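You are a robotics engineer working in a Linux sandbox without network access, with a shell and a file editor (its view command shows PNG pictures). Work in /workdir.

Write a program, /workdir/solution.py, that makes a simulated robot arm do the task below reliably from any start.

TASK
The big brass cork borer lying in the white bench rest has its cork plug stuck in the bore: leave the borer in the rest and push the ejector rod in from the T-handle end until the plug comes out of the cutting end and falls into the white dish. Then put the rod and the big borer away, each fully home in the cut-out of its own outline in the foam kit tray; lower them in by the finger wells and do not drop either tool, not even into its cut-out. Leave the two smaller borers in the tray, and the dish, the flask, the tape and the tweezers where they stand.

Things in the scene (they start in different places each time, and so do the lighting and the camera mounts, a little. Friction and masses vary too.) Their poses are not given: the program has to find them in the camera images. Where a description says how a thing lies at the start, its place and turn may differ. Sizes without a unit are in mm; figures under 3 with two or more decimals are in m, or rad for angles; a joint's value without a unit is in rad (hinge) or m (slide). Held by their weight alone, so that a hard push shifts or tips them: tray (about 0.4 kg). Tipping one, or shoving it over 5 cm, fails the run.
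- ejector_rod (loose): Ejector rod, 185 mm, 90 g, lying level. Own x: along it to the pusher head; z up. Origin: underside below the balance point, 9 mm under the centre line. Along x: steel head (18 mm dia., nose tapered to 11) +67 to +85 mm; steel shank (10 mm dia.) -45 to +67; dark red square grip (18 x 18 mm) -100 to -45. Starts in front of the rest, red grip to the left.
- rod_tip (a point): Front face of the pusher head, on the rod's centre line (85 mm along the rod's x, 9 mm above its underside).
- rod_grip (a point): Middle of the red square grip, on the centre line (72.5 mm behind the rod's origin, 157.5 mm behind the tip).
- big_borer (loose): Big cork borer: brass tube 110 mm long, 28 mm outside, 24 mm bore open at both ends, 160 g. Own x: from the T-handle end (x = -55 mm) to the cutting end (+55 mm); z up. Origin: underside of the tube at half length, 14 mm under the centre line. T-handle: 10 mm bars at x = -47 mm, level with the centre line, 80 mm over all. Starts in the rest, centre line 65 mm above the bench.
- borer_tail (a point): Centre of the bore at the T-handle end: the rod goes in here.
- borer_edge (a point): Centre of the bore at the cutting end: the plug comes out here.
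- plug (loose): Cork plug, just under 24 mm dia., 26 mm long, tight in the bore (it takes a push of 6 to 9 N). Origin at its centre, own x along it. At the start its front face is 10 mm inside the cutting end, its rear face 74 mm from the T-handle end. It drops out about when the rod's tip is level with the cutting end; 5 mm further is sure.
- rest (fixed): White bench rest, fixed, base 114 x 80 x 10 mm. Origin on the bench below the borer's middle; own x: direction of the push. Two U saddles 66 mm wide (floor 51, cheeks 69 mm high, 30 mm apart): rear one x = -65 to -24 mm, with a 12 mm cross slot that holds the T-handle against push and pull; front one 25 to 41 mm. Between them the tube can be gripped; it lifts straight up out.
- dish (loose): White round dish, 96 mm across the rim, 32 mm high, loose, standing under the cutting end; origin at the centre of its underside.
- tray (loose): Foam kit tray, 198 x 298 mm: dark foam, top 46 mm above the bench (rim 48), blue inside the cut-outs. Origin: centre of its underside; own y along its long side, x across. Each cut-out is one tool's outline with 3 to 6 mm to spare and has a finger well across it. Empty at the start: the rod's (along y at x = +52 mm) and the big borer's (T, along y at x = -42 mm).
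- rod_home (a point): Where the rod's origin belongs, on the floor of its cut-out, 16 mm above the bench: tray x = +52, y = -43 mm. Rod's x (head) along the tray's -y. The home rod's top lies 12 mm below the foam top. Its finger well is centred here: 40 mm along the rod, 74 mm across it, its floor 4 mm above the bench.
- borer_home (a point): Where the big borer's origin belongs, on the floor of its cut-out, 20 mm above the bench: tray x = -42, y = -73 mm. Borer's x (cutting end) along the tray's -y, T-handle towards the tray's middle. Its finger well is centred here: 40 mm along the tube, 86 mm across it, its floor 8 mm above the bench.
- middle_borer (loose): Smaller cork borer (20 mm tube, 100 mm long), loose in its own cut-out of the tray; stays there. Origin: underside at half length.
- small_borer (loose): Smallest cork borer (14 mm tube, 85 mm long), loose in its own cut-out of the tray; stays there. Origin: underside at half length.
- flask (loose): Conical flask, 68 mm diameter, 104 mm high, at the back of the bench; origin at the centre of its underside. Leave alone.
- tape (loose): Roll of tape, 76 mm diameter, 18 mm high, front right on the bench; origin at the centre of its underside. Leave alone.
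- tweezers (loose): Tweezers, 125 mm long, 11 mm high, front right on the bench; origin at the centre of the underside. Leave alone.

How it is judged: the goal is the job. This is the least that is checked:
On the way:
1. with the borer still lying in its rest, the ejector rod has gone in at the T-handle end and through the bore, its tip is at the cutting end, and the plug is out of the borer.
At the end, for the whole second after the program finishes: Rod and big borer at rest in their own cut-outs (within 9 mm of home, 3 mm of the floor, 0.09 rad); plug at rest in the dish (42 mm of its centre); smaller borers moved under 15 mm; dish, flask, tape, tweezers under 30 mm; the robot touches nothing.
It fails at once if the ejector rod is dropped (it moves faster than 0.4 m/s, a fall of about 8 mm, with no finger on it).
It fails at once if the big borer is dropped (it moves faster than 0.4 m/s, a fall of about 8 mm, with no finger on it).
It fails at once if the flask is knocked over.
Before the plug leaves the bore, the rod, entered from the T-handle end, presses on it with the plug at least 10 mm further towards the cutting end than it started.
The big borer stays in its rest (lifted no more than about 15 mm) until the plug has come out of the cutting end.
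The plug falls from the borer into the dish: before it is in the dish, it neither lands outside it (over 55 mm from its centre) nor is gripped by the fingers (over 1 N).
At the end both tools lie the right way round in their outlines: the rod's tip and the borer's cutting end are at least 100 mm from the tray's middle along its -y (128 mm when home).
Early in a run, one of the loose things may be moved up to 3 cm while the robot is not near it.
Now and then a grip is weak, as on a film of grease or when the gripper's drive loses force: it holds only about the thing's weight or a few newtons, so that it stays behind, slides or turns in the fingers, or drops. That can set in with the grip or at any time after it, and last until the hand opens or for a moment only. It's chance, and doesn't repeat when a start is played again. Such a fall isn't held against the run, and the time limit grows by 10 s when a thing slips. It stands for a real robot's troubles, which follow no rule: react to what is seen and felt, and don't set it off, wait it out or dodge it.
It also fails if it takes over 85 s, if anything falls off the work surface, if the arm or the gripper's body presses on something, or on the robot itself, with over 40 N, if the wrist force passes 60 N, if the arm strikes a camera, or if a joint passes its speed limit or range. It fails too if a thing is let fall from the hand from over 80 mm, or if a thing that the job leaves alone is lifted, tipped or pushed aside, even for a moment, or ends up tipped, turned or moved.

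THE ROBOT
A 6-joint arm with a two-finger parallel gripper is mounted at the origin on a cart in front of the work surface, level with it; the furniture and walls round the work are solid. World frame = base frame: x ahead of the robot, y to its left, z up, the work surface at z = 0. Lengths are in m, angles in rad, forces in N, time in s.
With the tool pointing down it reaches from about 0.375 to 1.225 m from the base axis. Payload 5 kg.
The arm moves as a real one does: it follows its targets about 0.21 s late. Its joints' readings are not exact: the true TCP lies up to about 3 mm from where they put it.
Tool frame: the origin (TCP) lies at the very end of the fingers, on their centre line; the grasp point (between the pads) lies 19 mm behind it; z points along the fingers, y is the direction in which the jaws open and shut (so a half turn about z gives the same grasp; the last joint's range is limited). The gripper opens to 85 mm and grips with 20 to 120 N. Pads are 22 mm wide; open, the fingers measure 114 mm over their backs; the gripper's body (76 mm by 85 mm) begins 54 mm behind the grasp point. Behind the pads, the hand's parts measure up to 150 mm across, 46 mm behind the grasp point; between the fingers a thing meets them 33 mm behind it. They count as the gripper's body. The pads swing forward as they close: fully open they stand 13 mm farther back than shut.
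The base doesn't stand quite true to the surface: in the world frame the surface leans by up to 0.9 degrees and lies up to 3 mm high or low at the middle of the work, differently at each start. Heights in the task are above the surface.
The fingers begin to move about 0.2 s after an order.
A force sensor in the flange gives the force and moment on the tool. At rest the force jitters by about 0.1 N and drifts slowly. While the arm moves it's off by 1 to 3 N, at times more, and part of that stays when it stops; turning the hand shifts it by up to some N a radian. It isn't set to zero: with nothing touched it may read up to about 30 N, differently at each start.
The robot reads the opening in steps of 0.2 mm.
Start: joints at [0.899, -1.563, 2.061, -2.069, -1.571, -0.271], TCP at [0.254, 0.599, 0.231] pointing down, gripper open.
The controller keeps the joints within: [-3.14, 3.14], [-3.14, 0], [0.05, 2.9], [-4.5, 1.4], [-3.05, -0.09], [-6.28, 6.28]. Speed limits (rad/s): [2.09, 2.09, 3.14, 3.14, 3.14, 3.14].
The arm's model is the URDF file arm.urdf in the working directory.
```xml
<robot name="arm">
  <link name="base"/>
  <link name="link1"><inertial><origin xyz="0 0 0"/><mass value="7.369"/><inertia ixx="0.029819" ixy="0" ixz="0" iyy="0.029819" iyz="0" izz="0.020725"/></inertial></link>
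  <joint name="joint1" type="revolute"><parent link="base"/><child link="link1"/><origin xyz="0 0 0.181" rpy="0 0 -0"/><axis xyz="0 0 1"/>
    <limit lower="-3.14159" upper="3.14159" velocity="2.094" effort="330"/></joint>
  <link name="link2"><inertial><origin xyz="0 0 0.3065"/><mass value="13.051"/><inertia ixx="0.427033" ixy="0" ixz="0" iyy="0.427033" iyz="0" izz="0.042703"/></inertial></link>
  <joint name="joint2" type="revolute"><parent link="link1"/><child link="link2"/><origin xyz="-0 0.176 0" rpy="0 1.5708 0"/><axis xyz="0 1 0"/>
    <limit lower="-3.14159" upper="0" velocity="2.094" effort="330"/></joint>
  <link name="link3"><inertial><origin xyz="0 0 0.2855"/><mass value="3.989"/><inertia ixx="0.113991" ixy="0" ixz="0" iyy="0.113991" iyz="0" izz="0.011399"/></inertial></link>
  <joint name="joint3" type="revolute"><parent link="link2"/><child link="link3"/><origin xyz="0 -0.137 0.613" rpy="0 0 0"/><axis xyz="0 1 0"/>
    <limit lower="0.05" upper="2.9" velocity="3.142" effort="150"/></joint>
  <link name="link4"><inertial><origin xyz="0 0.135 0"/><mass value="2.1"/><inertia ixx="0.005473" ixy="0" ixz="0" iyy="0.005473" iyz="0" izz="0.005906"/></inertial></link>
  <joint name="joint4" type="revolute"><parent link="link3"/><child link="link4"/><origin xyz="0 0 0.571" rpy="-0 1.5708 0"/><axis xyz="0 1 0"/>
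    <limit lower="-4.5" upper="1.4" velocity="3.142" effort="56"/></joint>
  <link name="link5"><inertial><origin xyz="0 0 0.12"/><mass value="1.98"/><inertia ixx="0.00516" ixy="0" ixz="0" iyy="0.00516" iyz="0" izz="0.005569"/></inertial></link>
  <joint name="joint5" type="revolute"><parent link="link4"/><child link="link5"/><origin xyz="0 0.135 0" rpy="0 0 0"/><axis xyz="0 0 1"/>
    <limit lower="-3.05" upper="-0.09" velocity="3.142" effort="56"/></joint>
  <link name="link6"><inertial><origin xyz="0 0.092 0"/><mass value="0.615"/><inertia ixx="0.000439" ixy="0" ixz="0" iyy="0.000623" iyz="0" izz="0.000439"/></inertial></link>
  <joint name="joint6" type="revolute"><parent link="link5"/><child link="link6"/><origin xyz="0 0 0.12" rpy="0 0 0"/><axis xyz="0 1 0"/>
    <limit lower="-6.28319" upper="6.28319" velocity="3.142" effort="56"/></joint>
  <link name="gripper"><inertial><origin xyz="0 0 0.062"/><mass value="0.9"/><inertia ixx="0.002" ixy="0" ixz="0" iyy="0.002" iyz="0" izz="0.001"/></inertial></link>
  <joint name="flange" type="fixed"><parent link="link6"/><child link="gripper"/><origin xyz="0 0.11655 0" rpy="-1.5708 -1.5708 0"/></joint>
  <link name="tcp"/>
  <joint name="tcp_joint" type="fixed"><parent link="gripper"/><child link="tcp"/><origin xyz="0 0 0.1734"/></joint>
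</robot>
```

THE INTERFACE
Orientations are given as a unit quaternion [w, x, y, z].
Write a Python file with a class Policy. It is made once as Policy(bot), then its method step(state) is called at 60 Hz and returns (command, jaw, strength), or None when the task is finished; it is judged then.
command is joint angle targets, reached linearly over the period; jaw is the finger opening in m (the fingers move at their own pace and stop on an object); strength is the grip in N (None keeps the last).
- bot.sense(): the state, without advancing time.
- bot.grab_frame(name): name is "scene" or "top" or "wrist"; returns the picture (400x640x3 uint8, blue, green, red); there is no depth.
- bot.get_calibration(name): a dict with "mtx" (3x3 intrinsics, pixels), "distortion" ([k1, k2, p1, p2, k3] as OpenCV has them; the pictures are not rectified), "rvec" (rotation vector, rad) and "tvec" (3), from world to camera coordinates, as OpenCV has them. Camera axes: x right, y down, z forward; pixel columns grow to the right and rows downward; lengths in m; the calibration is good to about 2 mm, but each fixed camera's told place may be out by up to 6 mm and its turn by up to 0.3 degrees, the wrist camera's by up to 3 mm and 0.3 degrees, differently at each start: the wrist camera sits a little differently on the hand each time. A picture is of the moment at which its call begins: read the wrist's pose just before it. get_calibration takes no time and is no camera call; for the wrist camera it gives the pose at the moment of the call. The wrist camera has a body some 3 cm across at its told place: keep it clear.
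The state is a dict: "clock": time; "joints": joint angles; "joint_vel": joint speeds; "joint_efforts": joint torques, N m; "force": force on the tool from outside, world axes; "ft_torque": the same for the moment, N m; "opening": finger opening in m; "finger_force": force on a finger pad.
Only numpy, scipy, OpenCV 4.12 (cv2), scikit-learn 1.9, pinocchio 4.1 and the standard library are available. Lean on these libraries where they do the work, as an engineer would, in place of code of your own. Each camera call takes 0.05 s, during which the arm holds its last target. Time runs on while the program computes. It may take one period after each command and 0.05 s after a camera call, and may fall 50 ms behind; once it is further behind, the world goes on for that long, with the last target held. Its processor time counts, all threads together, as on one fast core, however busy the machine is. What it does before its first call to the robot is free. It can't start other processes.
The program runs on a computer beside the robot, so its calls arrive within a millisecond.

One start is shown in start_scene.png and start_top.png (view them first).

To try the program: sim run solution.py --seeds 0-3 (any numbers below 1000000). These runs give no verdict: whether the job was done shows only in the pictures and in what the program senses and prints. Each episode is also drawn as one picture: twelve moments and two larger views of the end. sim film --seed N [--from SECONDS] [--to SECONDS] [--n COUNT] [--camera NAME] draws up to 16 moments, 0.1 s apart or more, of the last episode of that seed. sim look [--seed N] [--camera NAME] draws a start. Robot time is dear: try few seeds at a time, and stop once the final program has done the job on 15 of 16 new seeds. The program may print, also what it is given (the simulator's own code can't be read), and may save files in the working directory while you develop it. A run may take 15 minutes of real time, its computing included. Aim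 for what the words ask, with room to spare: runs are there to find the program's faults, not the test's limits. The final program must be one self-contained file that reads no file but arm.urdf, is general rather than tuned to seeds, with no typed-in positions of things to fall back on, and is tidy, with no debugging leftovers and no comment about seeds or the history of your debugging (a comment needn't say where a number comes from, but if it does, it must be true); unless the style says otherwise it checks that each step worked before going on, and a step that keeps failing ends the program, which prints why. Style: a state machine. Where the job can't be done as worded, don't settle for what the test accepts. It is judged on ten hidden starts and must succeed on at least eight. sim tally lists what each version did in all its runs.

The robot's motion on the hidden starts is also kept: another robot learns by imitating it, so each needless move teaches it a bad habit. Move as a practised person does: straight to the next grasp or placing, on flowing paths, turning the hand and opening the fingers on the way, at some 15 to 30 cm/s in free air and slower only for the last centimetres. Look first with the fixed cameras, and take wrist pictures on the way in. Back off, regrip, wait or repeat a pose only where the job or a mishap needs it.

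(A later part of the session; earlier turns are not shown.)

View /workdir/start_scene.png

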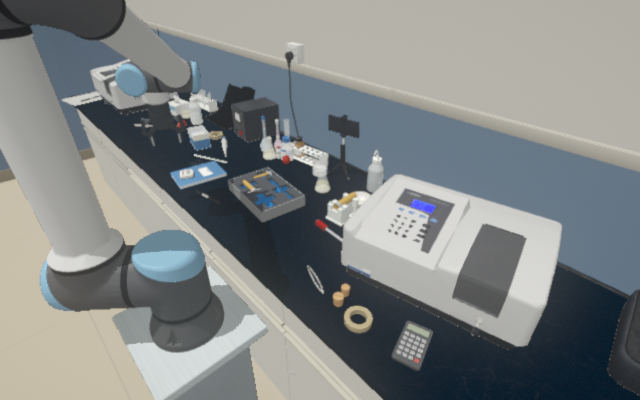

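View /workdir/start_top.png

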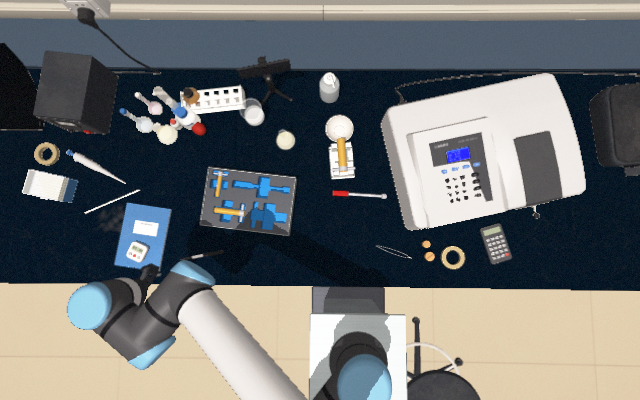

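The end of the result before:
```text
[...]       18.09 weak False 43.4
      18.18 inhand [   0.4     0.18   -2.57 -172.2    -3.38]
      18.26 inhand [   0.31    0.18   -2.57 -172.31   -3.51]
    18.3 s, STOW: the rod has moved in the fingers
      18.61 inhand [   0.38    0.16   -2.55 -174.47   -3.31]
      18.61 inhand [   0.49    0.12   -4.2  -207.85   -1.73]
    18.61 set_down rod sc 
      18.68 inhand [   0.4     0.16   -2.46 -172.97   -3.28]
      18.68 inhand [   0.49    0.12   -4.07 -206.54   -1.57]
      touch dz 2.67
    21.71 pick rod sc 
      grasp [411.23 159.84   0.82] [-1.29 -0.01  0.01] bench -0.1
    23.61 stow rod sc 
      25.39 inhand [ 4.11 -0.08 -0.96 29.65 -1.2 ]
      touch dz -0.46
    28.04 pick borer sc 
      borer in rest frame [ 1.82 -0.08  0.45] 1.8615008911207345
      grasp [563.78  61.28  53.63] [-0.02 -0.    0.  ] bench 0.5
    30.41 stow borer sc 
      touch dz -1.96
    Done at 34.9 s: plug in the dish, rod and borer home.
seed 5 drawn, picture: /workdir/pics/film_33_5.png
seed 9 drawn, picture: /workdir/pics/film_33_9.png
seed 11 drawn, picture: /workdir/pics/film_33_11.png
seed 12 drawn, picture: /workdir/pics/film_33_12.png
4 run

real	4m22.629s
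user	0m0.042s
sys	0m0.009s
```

```bash
cd /workdir; python - <<'E'
from dev.replay import *
for n in ['76554','61183']:
    L,P=load(n)
    for i,p in enumerate(P[:17]):print(i,p[0],'%.2f'%p[1]['clock'],P[i+1][5][:9]*1e3,P[i+1][5][9:12]*1e3,P[i+1][5][14:17]*1e3,P[i+1][5][19:22]*1e3)
L,P=load('76554');sheet(P,1.1,3.3,cols=3,k=1)
E
```

View /workdir/pics/m.png

```text
0 top 0.00 [0. 0. 0. 0. 0. 0. 0. 0. 0.] [505.71 444.58 143.94] [  515.98   125.94 -1516.45] [638.43 101.39 156.25]
1 wrist 0.05 [-0.93 -1.43 -1.55  0.37 -2.9  -0.57  0.    0.    0.  ] [505.71 444.58 143.94] [  515.98   125.94 -1516.45] [638.43 101.39 156.25]
2 wrist 0.28 [-0.93 -1.43 -1.55  0.37 -2.9  -0.57  0.    0.    0.  ] [505.71 444.58 143.94] [  515.98   125.94 -1516.45] [638.43 101.39 156.25]
3 wrist 0.58 [-0.93 -1.43 -1.55  0.37 -2.9  -0.57  0.    0.    0.  ] [505.71 444.58 143.94] [  515.98   125.94 -1516.45] [638.43 101.39 156.25]
4 wrist 0.88 [-0.93 -1.43 -1.55  0.37 -2.9  -0.57  0.    0.    0.  ] [505.71 444.58 143.94] [  515.98   125.94 -1516.45] [638.43 101.39 156.25]
5 wrist 1.18 [-0.93 -1.43 -1.55  0.37 -2.9  -0.57  0.    0.    0.  ] [505.71 444.58 143.94] [  515.98   125.94 -1516.45] [638.43 101.39 156.25]
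6 wrist 1.50 [-0.93 -1.43 -1.55  0.37 -2.9  -0.57  0.    0.    0.  ] [505.71 444.58 143.94] [  515.98   125.94 -1516.45] [638.43 101.39 156.25]
7 wrist 1.80 [-0.88 -0.95 -1.87  3.99 -3.5  -0.91 -6.23 17.65 28.41] [514.62 442.93 143.99] [  515.98   125.94 -1516.45] [638.43 101.39 156.25]
8 wrist 2.10 [-1.04 -0.99 -1.7   3.85 -1.23 -0.33 -6.17 14.95 30.35] [514.5  442.2  143.42] [  522.35   125.81 -1511.58] [638.43 101.39 156.25]
9 top 2.18 [-1.35 -0.81 -1.89  3.6  -0.59 -4.22 -5.85 14.68 29.12] [513.97 442.75 147.11] [  523.18   125.97 -1506.84] [640.22  99.64 164.82]
10 wrist 2.40 [-1.39 -0.69 -1.94  4.74  0.04 -4.4  -5.78 14.24 28.97] [513.99 442.52 147.49] [  523.43   125.3  -1507.53] [640.42  99.17 165.  ]
11 wrist 2.62 [-1.44 -0.9  -1.92  2.54 -0.71 -5.6  -6.   15.94 30.66] [513.72 443.1  148.53] [  523.61   126.41 -1503.46] [640.56 100.26 166.15]
12 wrist 3.67 [-1.44 -0.9  -1.92  2.54 -0.71 -5.6  -6.   15.94 30.66] [513.72 443.1  148.53] [  523.61   126.41 -1503.46] [640.56 100.26 166.15]
13 wrist 4.03 [-1.44 -0.9  -1.92  2.54 -0.71 -5.6  -6.   15.94 30.66] [513.72 443.1  148.53] [  523.61   126.41 -1503.46] [640.56 100.26 166.15]
14 wrist 4.33 [-1.44 -0.9  -1.92  2.54 -0.71 -5.6  -6.   15.94 30.66] [513.72 443.1  148.53] [  523.61   126.41 -1503.46] [640.56 100.26 166.15]
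15 wrist 4.63 [-1.44 -0.9  -1.92  2.54 -0.71 -5.6  -6.   15.94 30.66] [513.72 443.1  148.53] [  523.61   126.41 -1503.46] [640.56 100.26 166.15]
16 wrist 4.93 [-1.44 -0.9  -1.92  2.54 -0.71 -5.6  -6.   15.94 30.66] [513.72 443.1  148.53] [  523.61   126.41 -1503.46] [640.56 100.26 166.15]
0 top 0.00 [0. 0. 0. 0. 0. 0. 0. 0. 0.] [510.28 381.96  98.48] [  542.53    37.95 -1429.49] [649.16 120.33 250.  ]
1 wrist 0.05 [-1.61  0.07  0.94 -1.61 -0.6   0.19  0.    0.    0.  ] [510.28 381.96  98.48] [  542.53    37.95 -1429.49] [649.16 120.33 250.  ]
2 wrist 0.28 [-1.61  0.07  0.94 -1.61 -0.6   0.19  0.    0.    0.  ] [510.28 381.96  98.48] [  542.53    37.95 -1429.49] [649.16 120.33 250.  ]
3 wrist 0.57 [-1.61  0.07  0.94 -1.61 -0.6   0.19  0.    0.    0.  ] [510.28 381.96  98.48] [  542.53    37.95 -1429.49] [649.16 120.33 250.  ]
4 wrist 0.89 [-1.61  0.07  0.94 -1.61 -0.6   0.19  0.    0.    0.  ] [510.28 381.96  98.48] [  542.53    37.95 -1429.49] [649.16 120.33 250.  ]
5 wrist 1.19 [-1.56  0.17  0.85 -0.94 -1.16 -0.13 -0.09 -6.15  4.62] [501.93 378.92  90.57] [  542.53    37.95 -1429.49] [649.16 120.33 250.  ]
6 wrist 1.49 [-1.83  0.16  0.91 -1.28  0.73 -1.12  0.61 -7.8   3.53] [502.14 378.85  92.07] [  542.53    37.95 -1429.49] [649.16 120.33 250.  ]
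7 wrist 1.81 [-1.62  0.25  0.62 -2.01 -2.02 -4.54 -0.69 -6.09  7.13] [501.84 379.79  96.51] [  542.53    37.95 -1429.49] [649.16 120.33 250.  ]
8 wrist 2.11 [-1.62  0.12  0.69 -3.61 -1.76 -5.52 -1.19 -5.04  8.1 ] [501.53 379.8   97.96] [  542.53    37.95 -1429.49] [649.16 120.33 250.  ]
9 wrist 2.41 [-1.62  0.13  0.7  -3.41 -1.61 -5.21 -1.01 -5.73  7.24] [501.6  379.69  97.68] [  553.03    42.75 -1407.22] [649.16 120.33 250.  ]
10 top 2.49 [-1.59  0.12  0.72 -3.23 -1.67 -4.68 -1.   -5.93  7.25] [501.67 379.6   97.  ] [  553.02    42.69 -1407.68] [638.01 117.89 227.13]
11 wrist 2.62 [-1.63  0.09  0.73 -3.62 -1.68 -5.   -1.05 -5.65  6.8 ] [501.6  379.7   97.36] [  552.99    43.06 -1405.5 ] [638.06 118.04 227.5 ]
12 wrist 3.71 [-1.63  0.09  0.73 -3.62 -1.68 -5.   -1.05 -5.65  6.8 ] [501.6  379.7   97.36] [  552.99    43.06 -1405.5 ] [638.06 118.04 227.5 ]
13 wrist 4.08 [-1.63  0.09  0.73 -3.62 -1.68 -5.   -1.05 -5.65  6.8 ] [501.6  379.7   97.36] [  552.99    43.06 -1405.5 ] [638.06 118.04 227.5 ]
14 wrist 4.38 [-1.63  0.09  0.73 -3.62 -1.68 -5.   -1.05 -5.65  6.8 ] [501.6  379.7   97.36] [  552.99    43.06 -1405.5 ] [638.06 118.04 227.5 ]
15 wrist 4.67 [-1.63  0.09  0.73 -3.62 -1.68 -5.   -1.05 -5.65  6.8 ] [501.6  379.7   97.36] [  552.99    43.06 -1405.5 ] [638.06 118.04 227.5 ]
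16 wrist 4.97 [-1.63  0.09  0.73 -3.62 -1.68 -5.   -1.05 -5.65  6.8 ] [501.6  379.7   97.36] [  552.99    43.06 -1405.5 ] [638.06 118.04 227.5 ]
```

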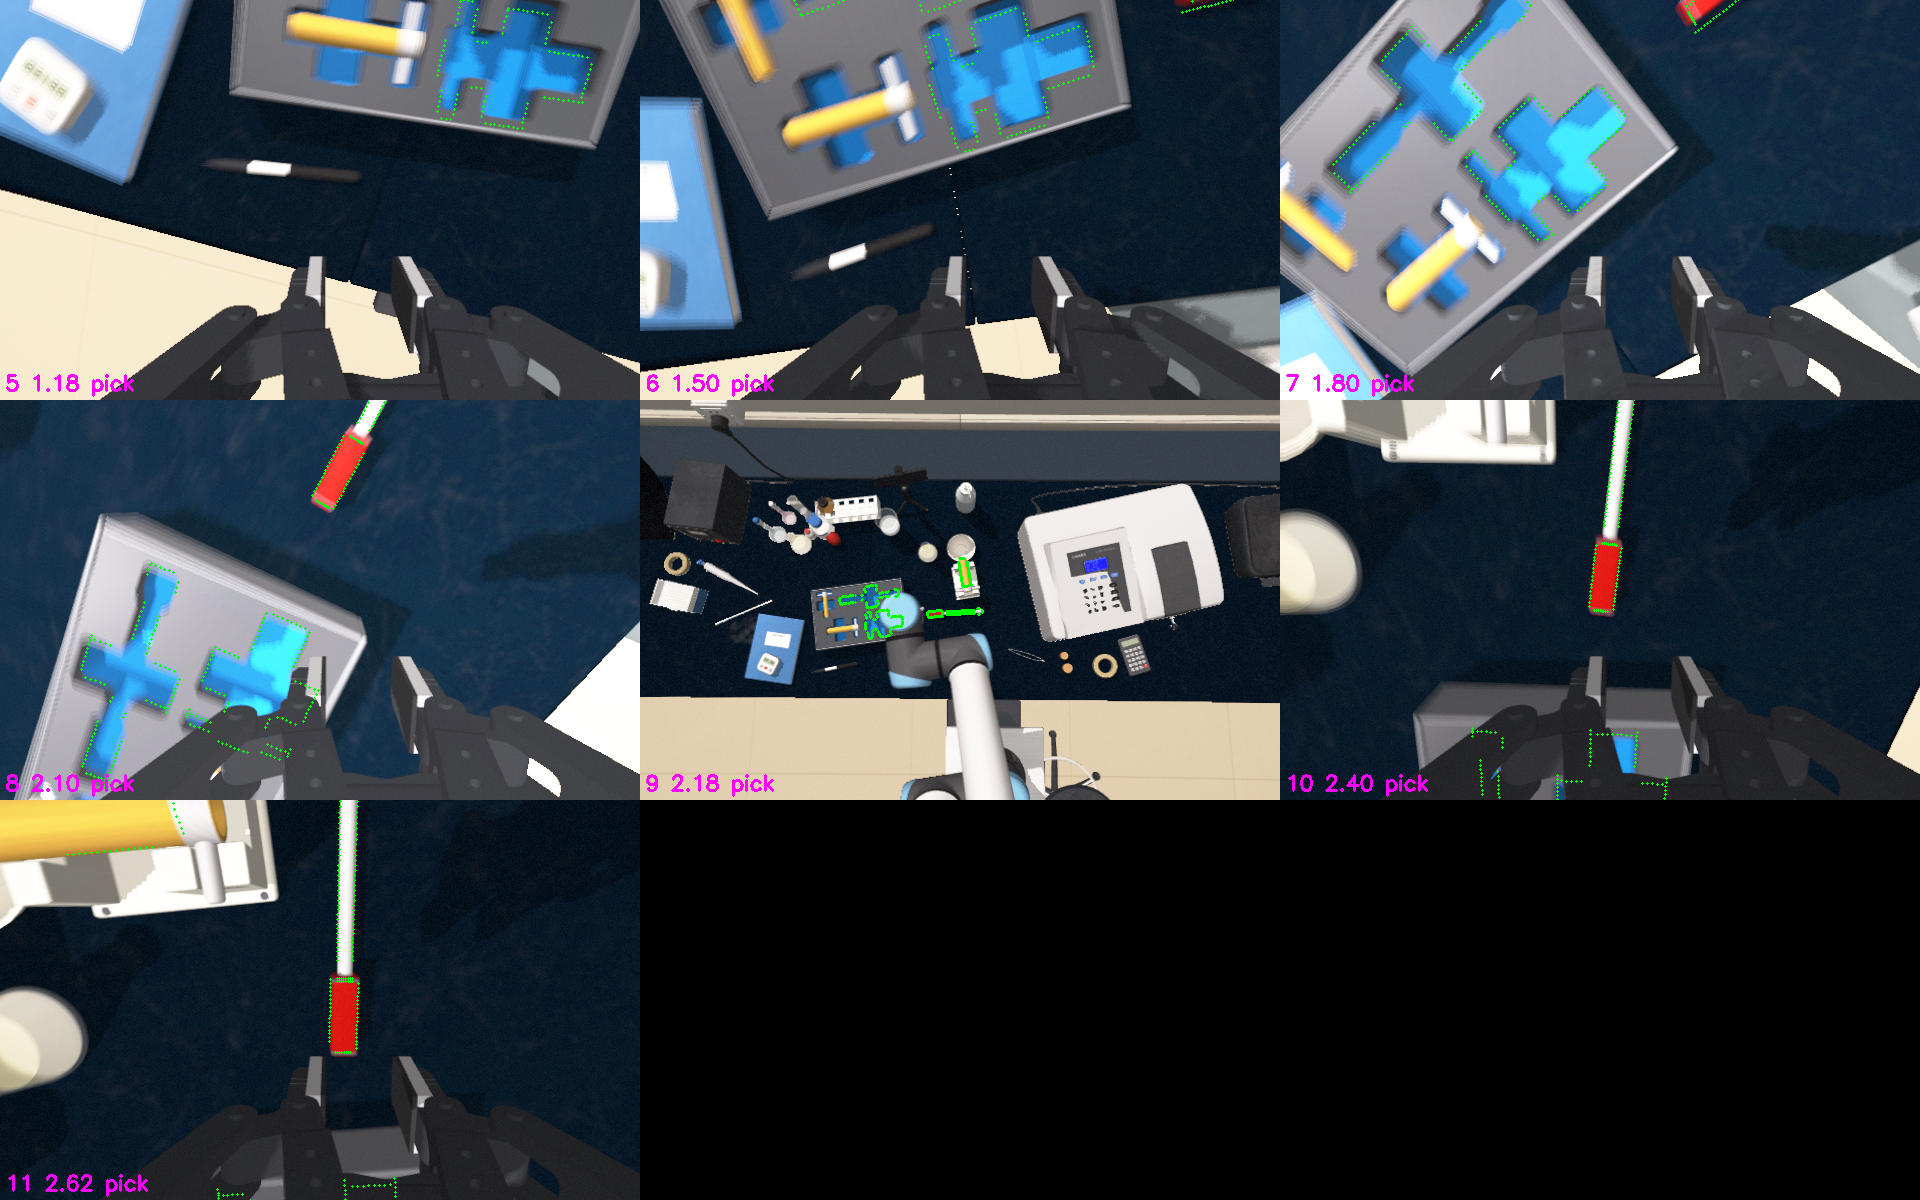

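```bash
cd /workdir; python - <<'E'
from dev.replay import *
ims=[]
for n,i in [('76554',7),('61183',7),('23703',7),('61322',7),('73172',7),('53638',7)]:
    L,P=load(n);ims.append(cv2.resize(P[i][3][20:220,100:400],None,fx=2,fy=2,interpolation=cv2.INTER_NEAREST))
cv2.imwrite('pics/w.png',np.vstack([np.hstack(ims[:3]),np.hstack(ims[3:])]))
# averaged edge profiles against the image speed across the edge
for n in ['76554','61183','23703','53638']:
    L,P=load(n)
    st=[p for p in P if p[4]=='stow' and p[0]=='wrist'];s=scene(P[-1])
    print(n)
    prof={}
    for p in P[5:9]:
        if p[0]!='wrist':continue
        v=view(p);T=S.inverse(s.camera(v))@s.pose(S.TRAY);E=S.tray_edges(S.inverse(T)[:3,3]*1e3)
        px=v.project(S.apply(T,E[:,:3]*1e-3));al=v.project(S.apply(T,E[:,:3]*1e-3+E[:,3:6]*1e-4))-px
        nn=np.c_[-al[:,1],al[:,0]];nn/=np.linalg.norm(nn,axis=1)[:,None]
        h2=arm.forward(p[1]['joints']+1e-3*p[1]['joint_vel']);T2=S.inverse(h2@S.inverse(v.hand)@s.camera(v))@s.pose(S.TRAY)
        vn=np.sum((v.project(S.apply(T2,E[:,:3]*1e-3))-px)*nn,1)*1e3
        k=np.arange(-10,11);lv=v.sample(px[:,None]+k[None,:,None]*nn[:,None])@S.CHANNELS[2]
        for a,b,ok in zip(vn,lv,v.shows(px)):
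            if ok:prof.setdefault(int(round(a/200)),[]).append(b/max(b[:3].mean(),30))
    for k in sorted(prof):print('%5d'%(k*200),'%3d'%len(prof[k]),np.round(np.median(prof[k],0)*100).astype(int))
E
```

View /workdir/pics/w.png

```text
76554
 -800   3 [ 99  99 100  99 101 100 100 102 103  99  94  69  52  51  50  45  33  30  30  29  24]
 -600  44 [100 100 100 100 101 100 100 100 101  99  94  84  75  71  69  58  52  49  40  30  26]
 -400  81 [100 100 100 100 100 100  99  99  98  98  98  88  76  69  57  50  41  33  27  16   6]
 -200  77 [100 100 100  99  99  98  97  96  91  84  69  54  35  20   7   3   3   3   3   3   3]
    0  65 [100 100 100 100 100 100  99  98  93  69  50  12   3   3   2   2   2   3   2   3   3]
  200  69 [100 100 100 100 100  99  92  75  62  44  29  11   4   3   3   3   3   3   3   3   3]
  400  76 [114 100  87  75  61  47  35  26  13   7   6   5   5   4   4   4   4   4   4   4   4]
  600  37 [112 100  87  74  62  51  41  32  22   9   5   5   5   6   5   5   5   6   6   6   7]
61183
 -600  32 [100 100 100 100  99 100  99  99  99  96  79  63  47  35  24  13  10  10  10  10   9]
 -400 123 [100 100 100  99  99  98  98  98  97  94  84  70  51  36  22  18  16  15  14  13  12]
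 -200  85 [101 100 100  99  98  97  96  94  90  74  59  35  26  23  19  17  16  15  13  13  13]
    0  91 [100 100 100 100 100  99 100  99  99  90  65  32  15  14  13  12  11  11  11  11  11]
  200  76 [100 100 100 101 100 101 100  99  92  85  56  31  18  16  15  15  15  15  15  15  15]
  400  97 [100 100 100 100  99  96  86  76  62  38  27  21  17  15  14  14  13  13  12  12  12]
  600  27 [100 100 100 100  99  91  81  72  61  41  23  13  13  12  11  11  10  10  10  10  10]
23703
 -600  22 [100 100 100 100 100 101 101 102 102 101  90  78  65  46  19   5   3   2   3   3   3]
 -400 140 [100 100 100 100 100 100 100  99  98  95  85  69  48  24   6   2   2   2   2   2   2]
 -200  59 [100 100 100 100 100 100  99  97  91  60  32   5   3   2   2   2   2   2   2   2   2]
    0  84 [100 100 100 100  99  99  99  97  90  72  58  32   9   2   2   2   2   2   2   2   2]
  200  69 [100 100 100 100  99  99  98  96  93  73  57  32   9   3   2   2   3   3   3   3   3]
  400 116 [100 100 100 100  99  98  88  69  43  18   6   3   3   3   2   2   2   1   2   1   1]
  600  36 [101 100  99  99  98  89  71  55  37  20   6   3   3   2   3   3   2   3   2   2   3]
53638
 -800  16 [100  99 100 100 100 100 100 100  99  92  50  17   5   5   5   5   5   5   5   5   5]
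 -600  42 [100 100 100 100 100  99  99  99  98  93  51  11   4   3   3   3   3   3   3   4   4]
 -400   4 [100 100 100 103 100  99  98  95  71  13   3   3   3   4   4   5   4   4   4   4   4]
 -200  50 [100 100 100  99  99  98  97  96  84  41   8   4   4   4   3   3   4   4   4   4   4]
    0  26 [100 100 100  99  99  99  98  98  97  98  87  41   6   4   3   3   3   3   3   3   3]
  200  52 [100 100 100 100  99  99  99  99  99  98  90  45  11   5   4   4   4   4   4   4   4]
  400  14 [ 99 100 100 100 100  99 100  98  97  93  87  39   7   4   4   4   4   4   5   6   5]
  600  49 [ 99 100 101 100 100 101  98  93  87  64  21   3   2   2   3   2   3   3   3   3   4]
  800  11 [100 100  99  97  99 100 100  97  86  46  23   4   3   4   4   3   4   5   5   5   5]
```

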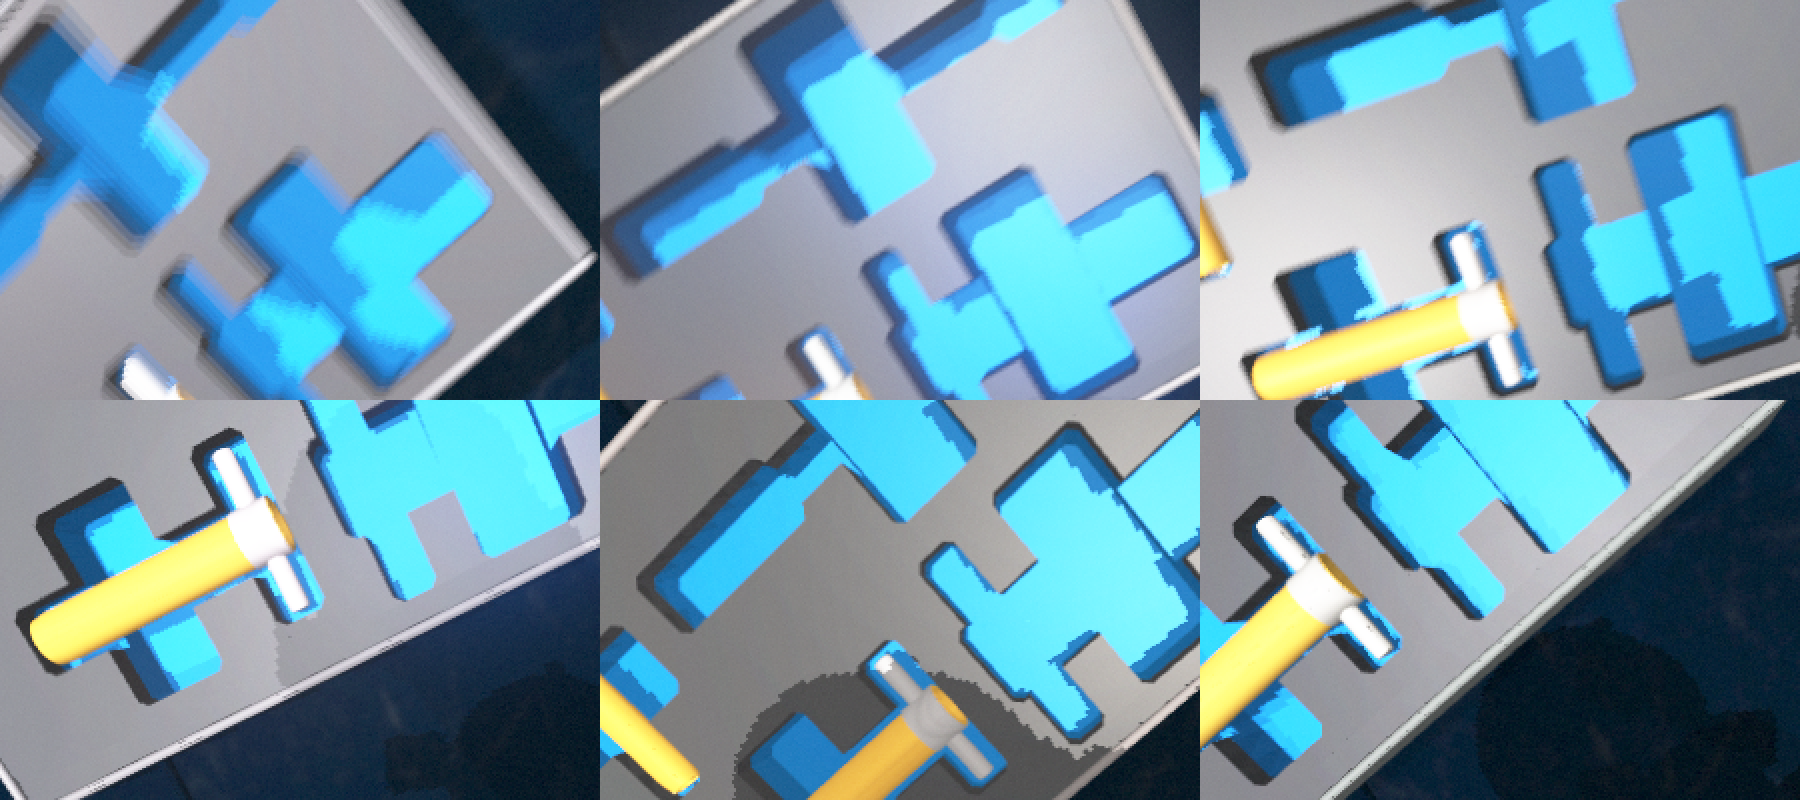

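```bash
cd /workdir; cp solution.py dev/v_before_blur.py; python - <<'E'
from dev.ed import Ed
e=Ed()
e.rep('''    """One picture and the told pose of the camera that took it."""''','''    """One picture and the told pose of the camera that took it.

    For a wrist picture, `hand` is the hand's pose and `hand_before` its pose `TICK` earlier.
    """''')
e.rep("    FINGER_ROW = 254 ","    TICK = 0.001\n    FINGER_ROW = 254 ")
e.rep("def __init__(self, image, calibration, hand=None):","def __init__(self, image, calibration, hand=None, hand_before=None):")
e.rep('''        self.hidden_columns = (0, 0)
''','''        self.hidden_columns = (0, 0)
        self.trail = np.zeros(6)       # the camera's shift and turn per second into the past
        if hand is not None:
            back = inverse(self.camera) @ hand_before @ inverse(hand) @ self.camera
            self.trail = np.concatenate([back[:3, 3], pin.log3(back[:3, :3])]) / self.TICK
''')
e.cut("def find_edges(","def fit_edges",'''def find_edges(view, edges, pose, reach, exposure, last_row):
    """Search across each model edge for the one in the picture.

    An edge that the camera's motion smears is searched in longer strides.
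    Returns the edges found, their normals in the picture, their offsets and strides (px).
    """
    seen = apply(pose, edges[:, :3] * MM)
    pixels = view.project(seen)
    shown = view.shows(pixels, last_row)
    if not shown.any():
        return edges[:0], np.zeros((0, 2)), np.zeros(0), np.zeros(0)
    edges, seen, pixels = edges[shown], seen[shown], pixels[shown]
    along = view.project(seen + 1e-4 * edges[:, 3:6] @ pose[:3, :3].T) - pixels
    normals = np.column_stack([-along[:, 1], along[:, 0]]) / np.linalg.norm(along, axis=1)[:, None]
    smear = view.project(apply(frame(*np.split(exposure * view.trail, 2)), seen)) - pixels
    strides = np.hypot(1.0, np.sum(smear * normals, axis=1) / 3.5)
    channels = edges[:, 6].astype(int)

    steps = np.arange(-reach - 2, reach + 3)
    colours = view.sample(pixels[:, None] + steps[None, :, None] * (strides[:, None] * normals)[:, None])
    level = np.einsum("nsc,nc->ns", colours, CHANNELS[channels])
    inner, outer = level[:, :-4], level[:, 4:]
    plausible = (inner > 35) & (inner - outer > EDGE_FALL[channels, None] * inner)
    slope = (level[:, 1:-3] - level[:, 3:-1]) * plausible
    peak = np.argmax(slope / (1 + (strides[:, None] * steps[2:-2] / reach) ** 2), axis=1)

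    rows = np.arange(len(edges))
    window = peak[:, None] + np.arange(4)
    falls = np.maximum(-np.diff(level, axis=1)[rows[:, None], window], 1e-3)
    offsets = strides * np.sum(falls * (steps[window] + 0.5), axis=1) / falls.sum(axis=1)
    found = slope[rows, peak] > 12
    return edges[found], normals[found], offsets[found], strides[found]


''')
e.rep("reaches=(11, 5, 3), last_row=None):","reaches=(11, 5, 3), exposure=0.0, last_row=None):")
e.rep('''        edges, normals, offsets = find_edges(view, outline(inverse(pose)[:3, 3] / MM),
                                             pose, reach, last_row)''','''        edges, normals, offsets, strides = find_edges(
            view, outline(inverse(pose)[:3, 3] / MM), pose, reach, exposure, last_row)''')
e.rep("weighted = jacobian.T * weights / 0.5 ** 2","weighted = jacobian.T * weights / (0.5 * strides ** 2) ** 2")
e.rep("residuals = innovation - jacobian @ change","residuals = (innovation - jacobian @ change) / strides")
e.rep('''    The bench is a height and two leans. A part is x, y and heading on the
    bench, its height above it and its pitch.
''','''    The bench is a height and two leans. A part is x, y and heading on the
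    bench, its height above it and its pitch. The lag is how far the middle of
    a wrist picture's exposure lies before its told moment.
''')
e.rep("MOUNT, BENCH, TOP = slice(0, 6), slice(6, 9), slice(24, 30)","MOUNT, BENCH, TOP, LAG = slice(0, 6), slice(6, 9), slice(24, 30), 30")
e.cut("        self.mean = np.zeros(30)","        self.covariance = np.diag(spreads",'''        self.mean = np.zeros(31)
        self.mean[self.LAG] = 0.004
        spreads = np.repeat([1.5 * MM, 0.002, 3 * MM, 0.008, 0, 3.5 * MM, 0.003, 0.004],
                            [3, 3, 1, 2, 15, 3, 3, 1])
''')
e.cut("    def camera(self, view, state=None):","    def put(",'''    def mounted_camera(self, view, state):
        error = state[self.TOP if view.hand is None else self.MOUNT]
        return view.camera @ frame(error[:3], error[3:])

    def camera(self, view, state=None):
        """The camera's pose in the middle of a picture's exposure."""
        state = self.mean if state is None else state
        back = state[self.LAG] * view.trail
        return self.mounted_camera(view, state) @ frame(back[:3], back[3:])

    def hand_in_camera(self, view, state=None):
        return inverse(self.mounted_camera(view, self.mean if state is None else state)) @ view.hand

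    @property
    def exposure(self):
        """The exposure time, erring on the long side."""
        return 2 * max(self.mean[self.LAG] + 1.5 * np.sqrt(self.covariance[self.LAG, self.LAG]), 0.0)

''')
e.rep("lambda state: inverse(self.camera(view, state)) @ view.hand,","lambda state: self.hand_in_camera(view, state),")
e.rep("if view.hand is None else (11, 5, 3))","if view.hand is None else (11, 5, 3), self.exposure)")
e.rep("hand = inverse(self.scene.camera(view)) @ view.hand","hand = self.scene.hand_in_camera(view)")
e.rep("np.square([4 * MM, 4 * MM, 4 * MM, 0.05, 0.05])))","np.square([4 * MM, 4 * MM, 4 * MM, 0.05, 0.05])),\n            exposure=self.scene.exposure)")
e.cut('''        hand = self.hand if camera == "wrist" else None''','''        self.sensed = self.bot.sense()''','''        before = self.sensed["joints"] - View.TICK * np.asarray(self.sensed["joint_vel"])
        hands = (self.hand, self.arm.forward(before)) if camera == "wrist" else ()
        calibration = self.bot.get_calibration(camera)
        view = View(self.bot.grab_frame(camera), calibration, *hands)
''')
e.save()
e=Ed('dev/rv.py')
e.rep("arm.forward(p[1]['joints']) if p[0]=='wrist' else None)","*((arm.forward(p[1]['joints']),arm.forward(p[1]['joints']-.001*p[1]['joint_vel'])) if p[0]=='wrist' else ()))")
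e.rep("s.mean=p[5].copy()","s.mean[:len(p[5])]=p[5]")
e.save()
E
cat > dev/ev.py <<'E'
from dev.replay import *
from solution import *
def online(P,borer_views=True):
    s=Scene();s.middle=P[1][6];s0=scene(P[1])
    for part in (TRAY,ROD,BORER):s.put(part,s0.pose(part),spread=.01)
    s.rough={TRAY,ROD};s.calibrate(view(P[1]));top0=view(P[0]);done=False
    for i,p in enumerate(P[2:],2):
        if p[1]['finger_force']>5:break
        v=view(p)
        if p[0]=='wrist':
            s.track(v,ROD)
            if not done:s.track(v,TRAY)
            elif borer_views:s.refine(v,BORER)
        else:
            for part in (TRAY,ROD):
                if s.sure(part):s.refine(v,part)
            s.refine(top0,BORER);done=True
    return s,i
def finish(s,P,i):
    """go on with the later, slower pictures, from loosened estimates"""
    import copy;s=copy.deepcopy(s);s.level={k:True for k in (TRAY,ROD,BORER)};s.rough=set()
    s.covariance*=9;s.covariance[6:9,6:9]+=np.diag([2e-3,.01,.01])**2
    for part in (TRAY,BORER):s.put(part,scene(P[-1]).pose(part) if part is TRAY else s.pose(part),spread=.003)
    s.mean[12:14]=0
    n=0
    for p in P[i:]:
        if p[0]!='wrist':continue
        v=view(p)
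        if p[4]=='stow':
            v.hide_held_tool()
            if s.in_sight(v,TRAY):s.refine(v,TRAY)
            n=1
        if p[4]=='push' and s.in_sight(v,BORER):s.refine(v,BORER)
    return s
if __name__=='__main__':
  for f in sorted(glob.glob('data/run_*'))[1:]:
    L,P=load('/workdir/'+f)
    if len(P)<40:continue
    old=scene([p for p in P if p[4]=='push'][0]);s,i=online(P);t=finish(s,P,i)
    def q(s):
        b=s.pose(BORER);r=s.pose(ROD);return np.r_[apply(b,[-.055,0,0])[:2],apply(b,[-.055,0,0])[2]-apply(r,[.085,0,0])[2],heading(b)]*1e3
    print(f[-5:],'lag %4.1f %4.1f'%(s.mean[30]*1e3,t.mean[30]*1e3),'bench old',np.round(old.mean[6:9]*1e3,1),'new',np.round(s.mean[6:9]*1e3,1),'late',np.round(t.mean[6:9]*1e3,1),'| old err',np.round(q(old)-q(t),1),'new err',np.round(q(s)-q(t),1))
E
python -m dev.ev
```

```text
15799 lag  0.5 -1.6 bench old [-2.4  2.7 -9.1] new [-2.7  5.  -6.8] late [-2.4  6.9  5. ] | old err [-0.3 -0.4  1.1 -1.1] new err [-0.4 -0.4  0.9 -1.2]
23703 lag  4.1  1.6 bench old [-1.3 14.2  1.8] new [-1.5  6.9  6.7] late [-0.4  8.1 15.6] | old err [-0.1 -1.1  1.5 -5.2] new err [-0.5 -0.3  0.3  1.1]
31650 lag  0.7 -1.7 bench old [ 2.9 10.2  5.3] new [3.2 8.8 4. ] late [ 3.1  7.  19.2] | old err [-0.2 -0.3  0.8 -3.8] new err [-0.2 -0.1  0.9 -3. ]
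_7341 lag  1.6 -2.3 bench old [ 0.3 -2.8 13.5] new [ 0.4 -2.5 11.9] late [ 0.  -5.3 31.7] | old err [-0.4  0.2  2.2 -8.9] new err [-0.7  1.   2.5 -7.8]
53638 lag  0.4 -0.5 bench old [ 2.7 10.2  2. ] new [ 2.6 11.8  3.7] late [ 1.9 17.5 15.6] | old err [-0.9  2.2 -0.3  1.8] new err [-0.6  1.8 -0.1  5.2]
61322 lag -0.7 -0.2 bench old [ 2.5 -3.3 14.6] new [ 2.3 -1.  15.5] late [ 1.3  2.2 27. ] | old err [-1.2  1.4  0.2  3.3] new err [-0.2  0.5  0.3  6.4]
69579 lag  0.7 -0.6 bench old [ 3.4  1.7 14.9] new [ 2.1  6.4 10.6] late [ 2.2  4.8 31.3] | old err [-0.6  1.1  1.3  1. ] new err [-1.7 -0.9  2.9  3.1]
_5057 lag  4.6  4.2 bench old [-1.1 -6.2  9.5] new [-2.  -1.8 11.6] late [-2.  -5.8 20.4] | old err [-0.4  0.4  0.1 -0.5] new err [-0.2  0.1  0.8  1.4]
73172 lag  0.4 -0.0 bench old [ 1.1  5.7 16. ] new [ 1.2  5.6 22.3] late [ 1.   4.9 27.6] | old err [-0.4  0.8  1.3  6.3] new err [0.  0.1 0.6 4. ]
81503 lag  4.5  3.4 bench old [-1.3  7.7 11.8] new [-0.5  1.6  9.1] late [-0.4  1.2 26.1] | old err [ 0.8 -0.9  1.7  8.7] new err [-0.3 -0.1  1.3  2.4]
61183 lag  3.8  4.5 bench old [-1.1 -5.7  6.8] new [-1.5 -2.9 14.2] late [-1.9 -6.6 19.6] | old err [-0.2 -0.1  0.4 -0.6] new err [-0.7 -0.1  0.7 -0.5]
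76554 lag  9.1  9.1 bench old [-6.  15.9 30.7] new [-3.  -4.3  5.2] late [-3.8 -8.2 20.1] | old err [-0.6 -0.7  0.5 -0.7] new err [-1.7  0.5  1.1  3.7]
45042 lag  1.9 -1.1 bench old [0.3 8.9 2.4] new [-0.   8.   3.1] late [-0.7 16.7 23.3] | old err [-1.3  0.3  2.  -2.2] new err [-1.3  0.5  1.9  4.2]
84734 lag  1.8 -0.6 bench old [-1.3 -7.6  7.3] new [-1.6 -0.3  5.4] late [ 0.2 -1.8  4.4] | old err [-2.1  0.1 -0.1 -1.5] new err [-1.9  0.5 -0.1 -1.5]
```

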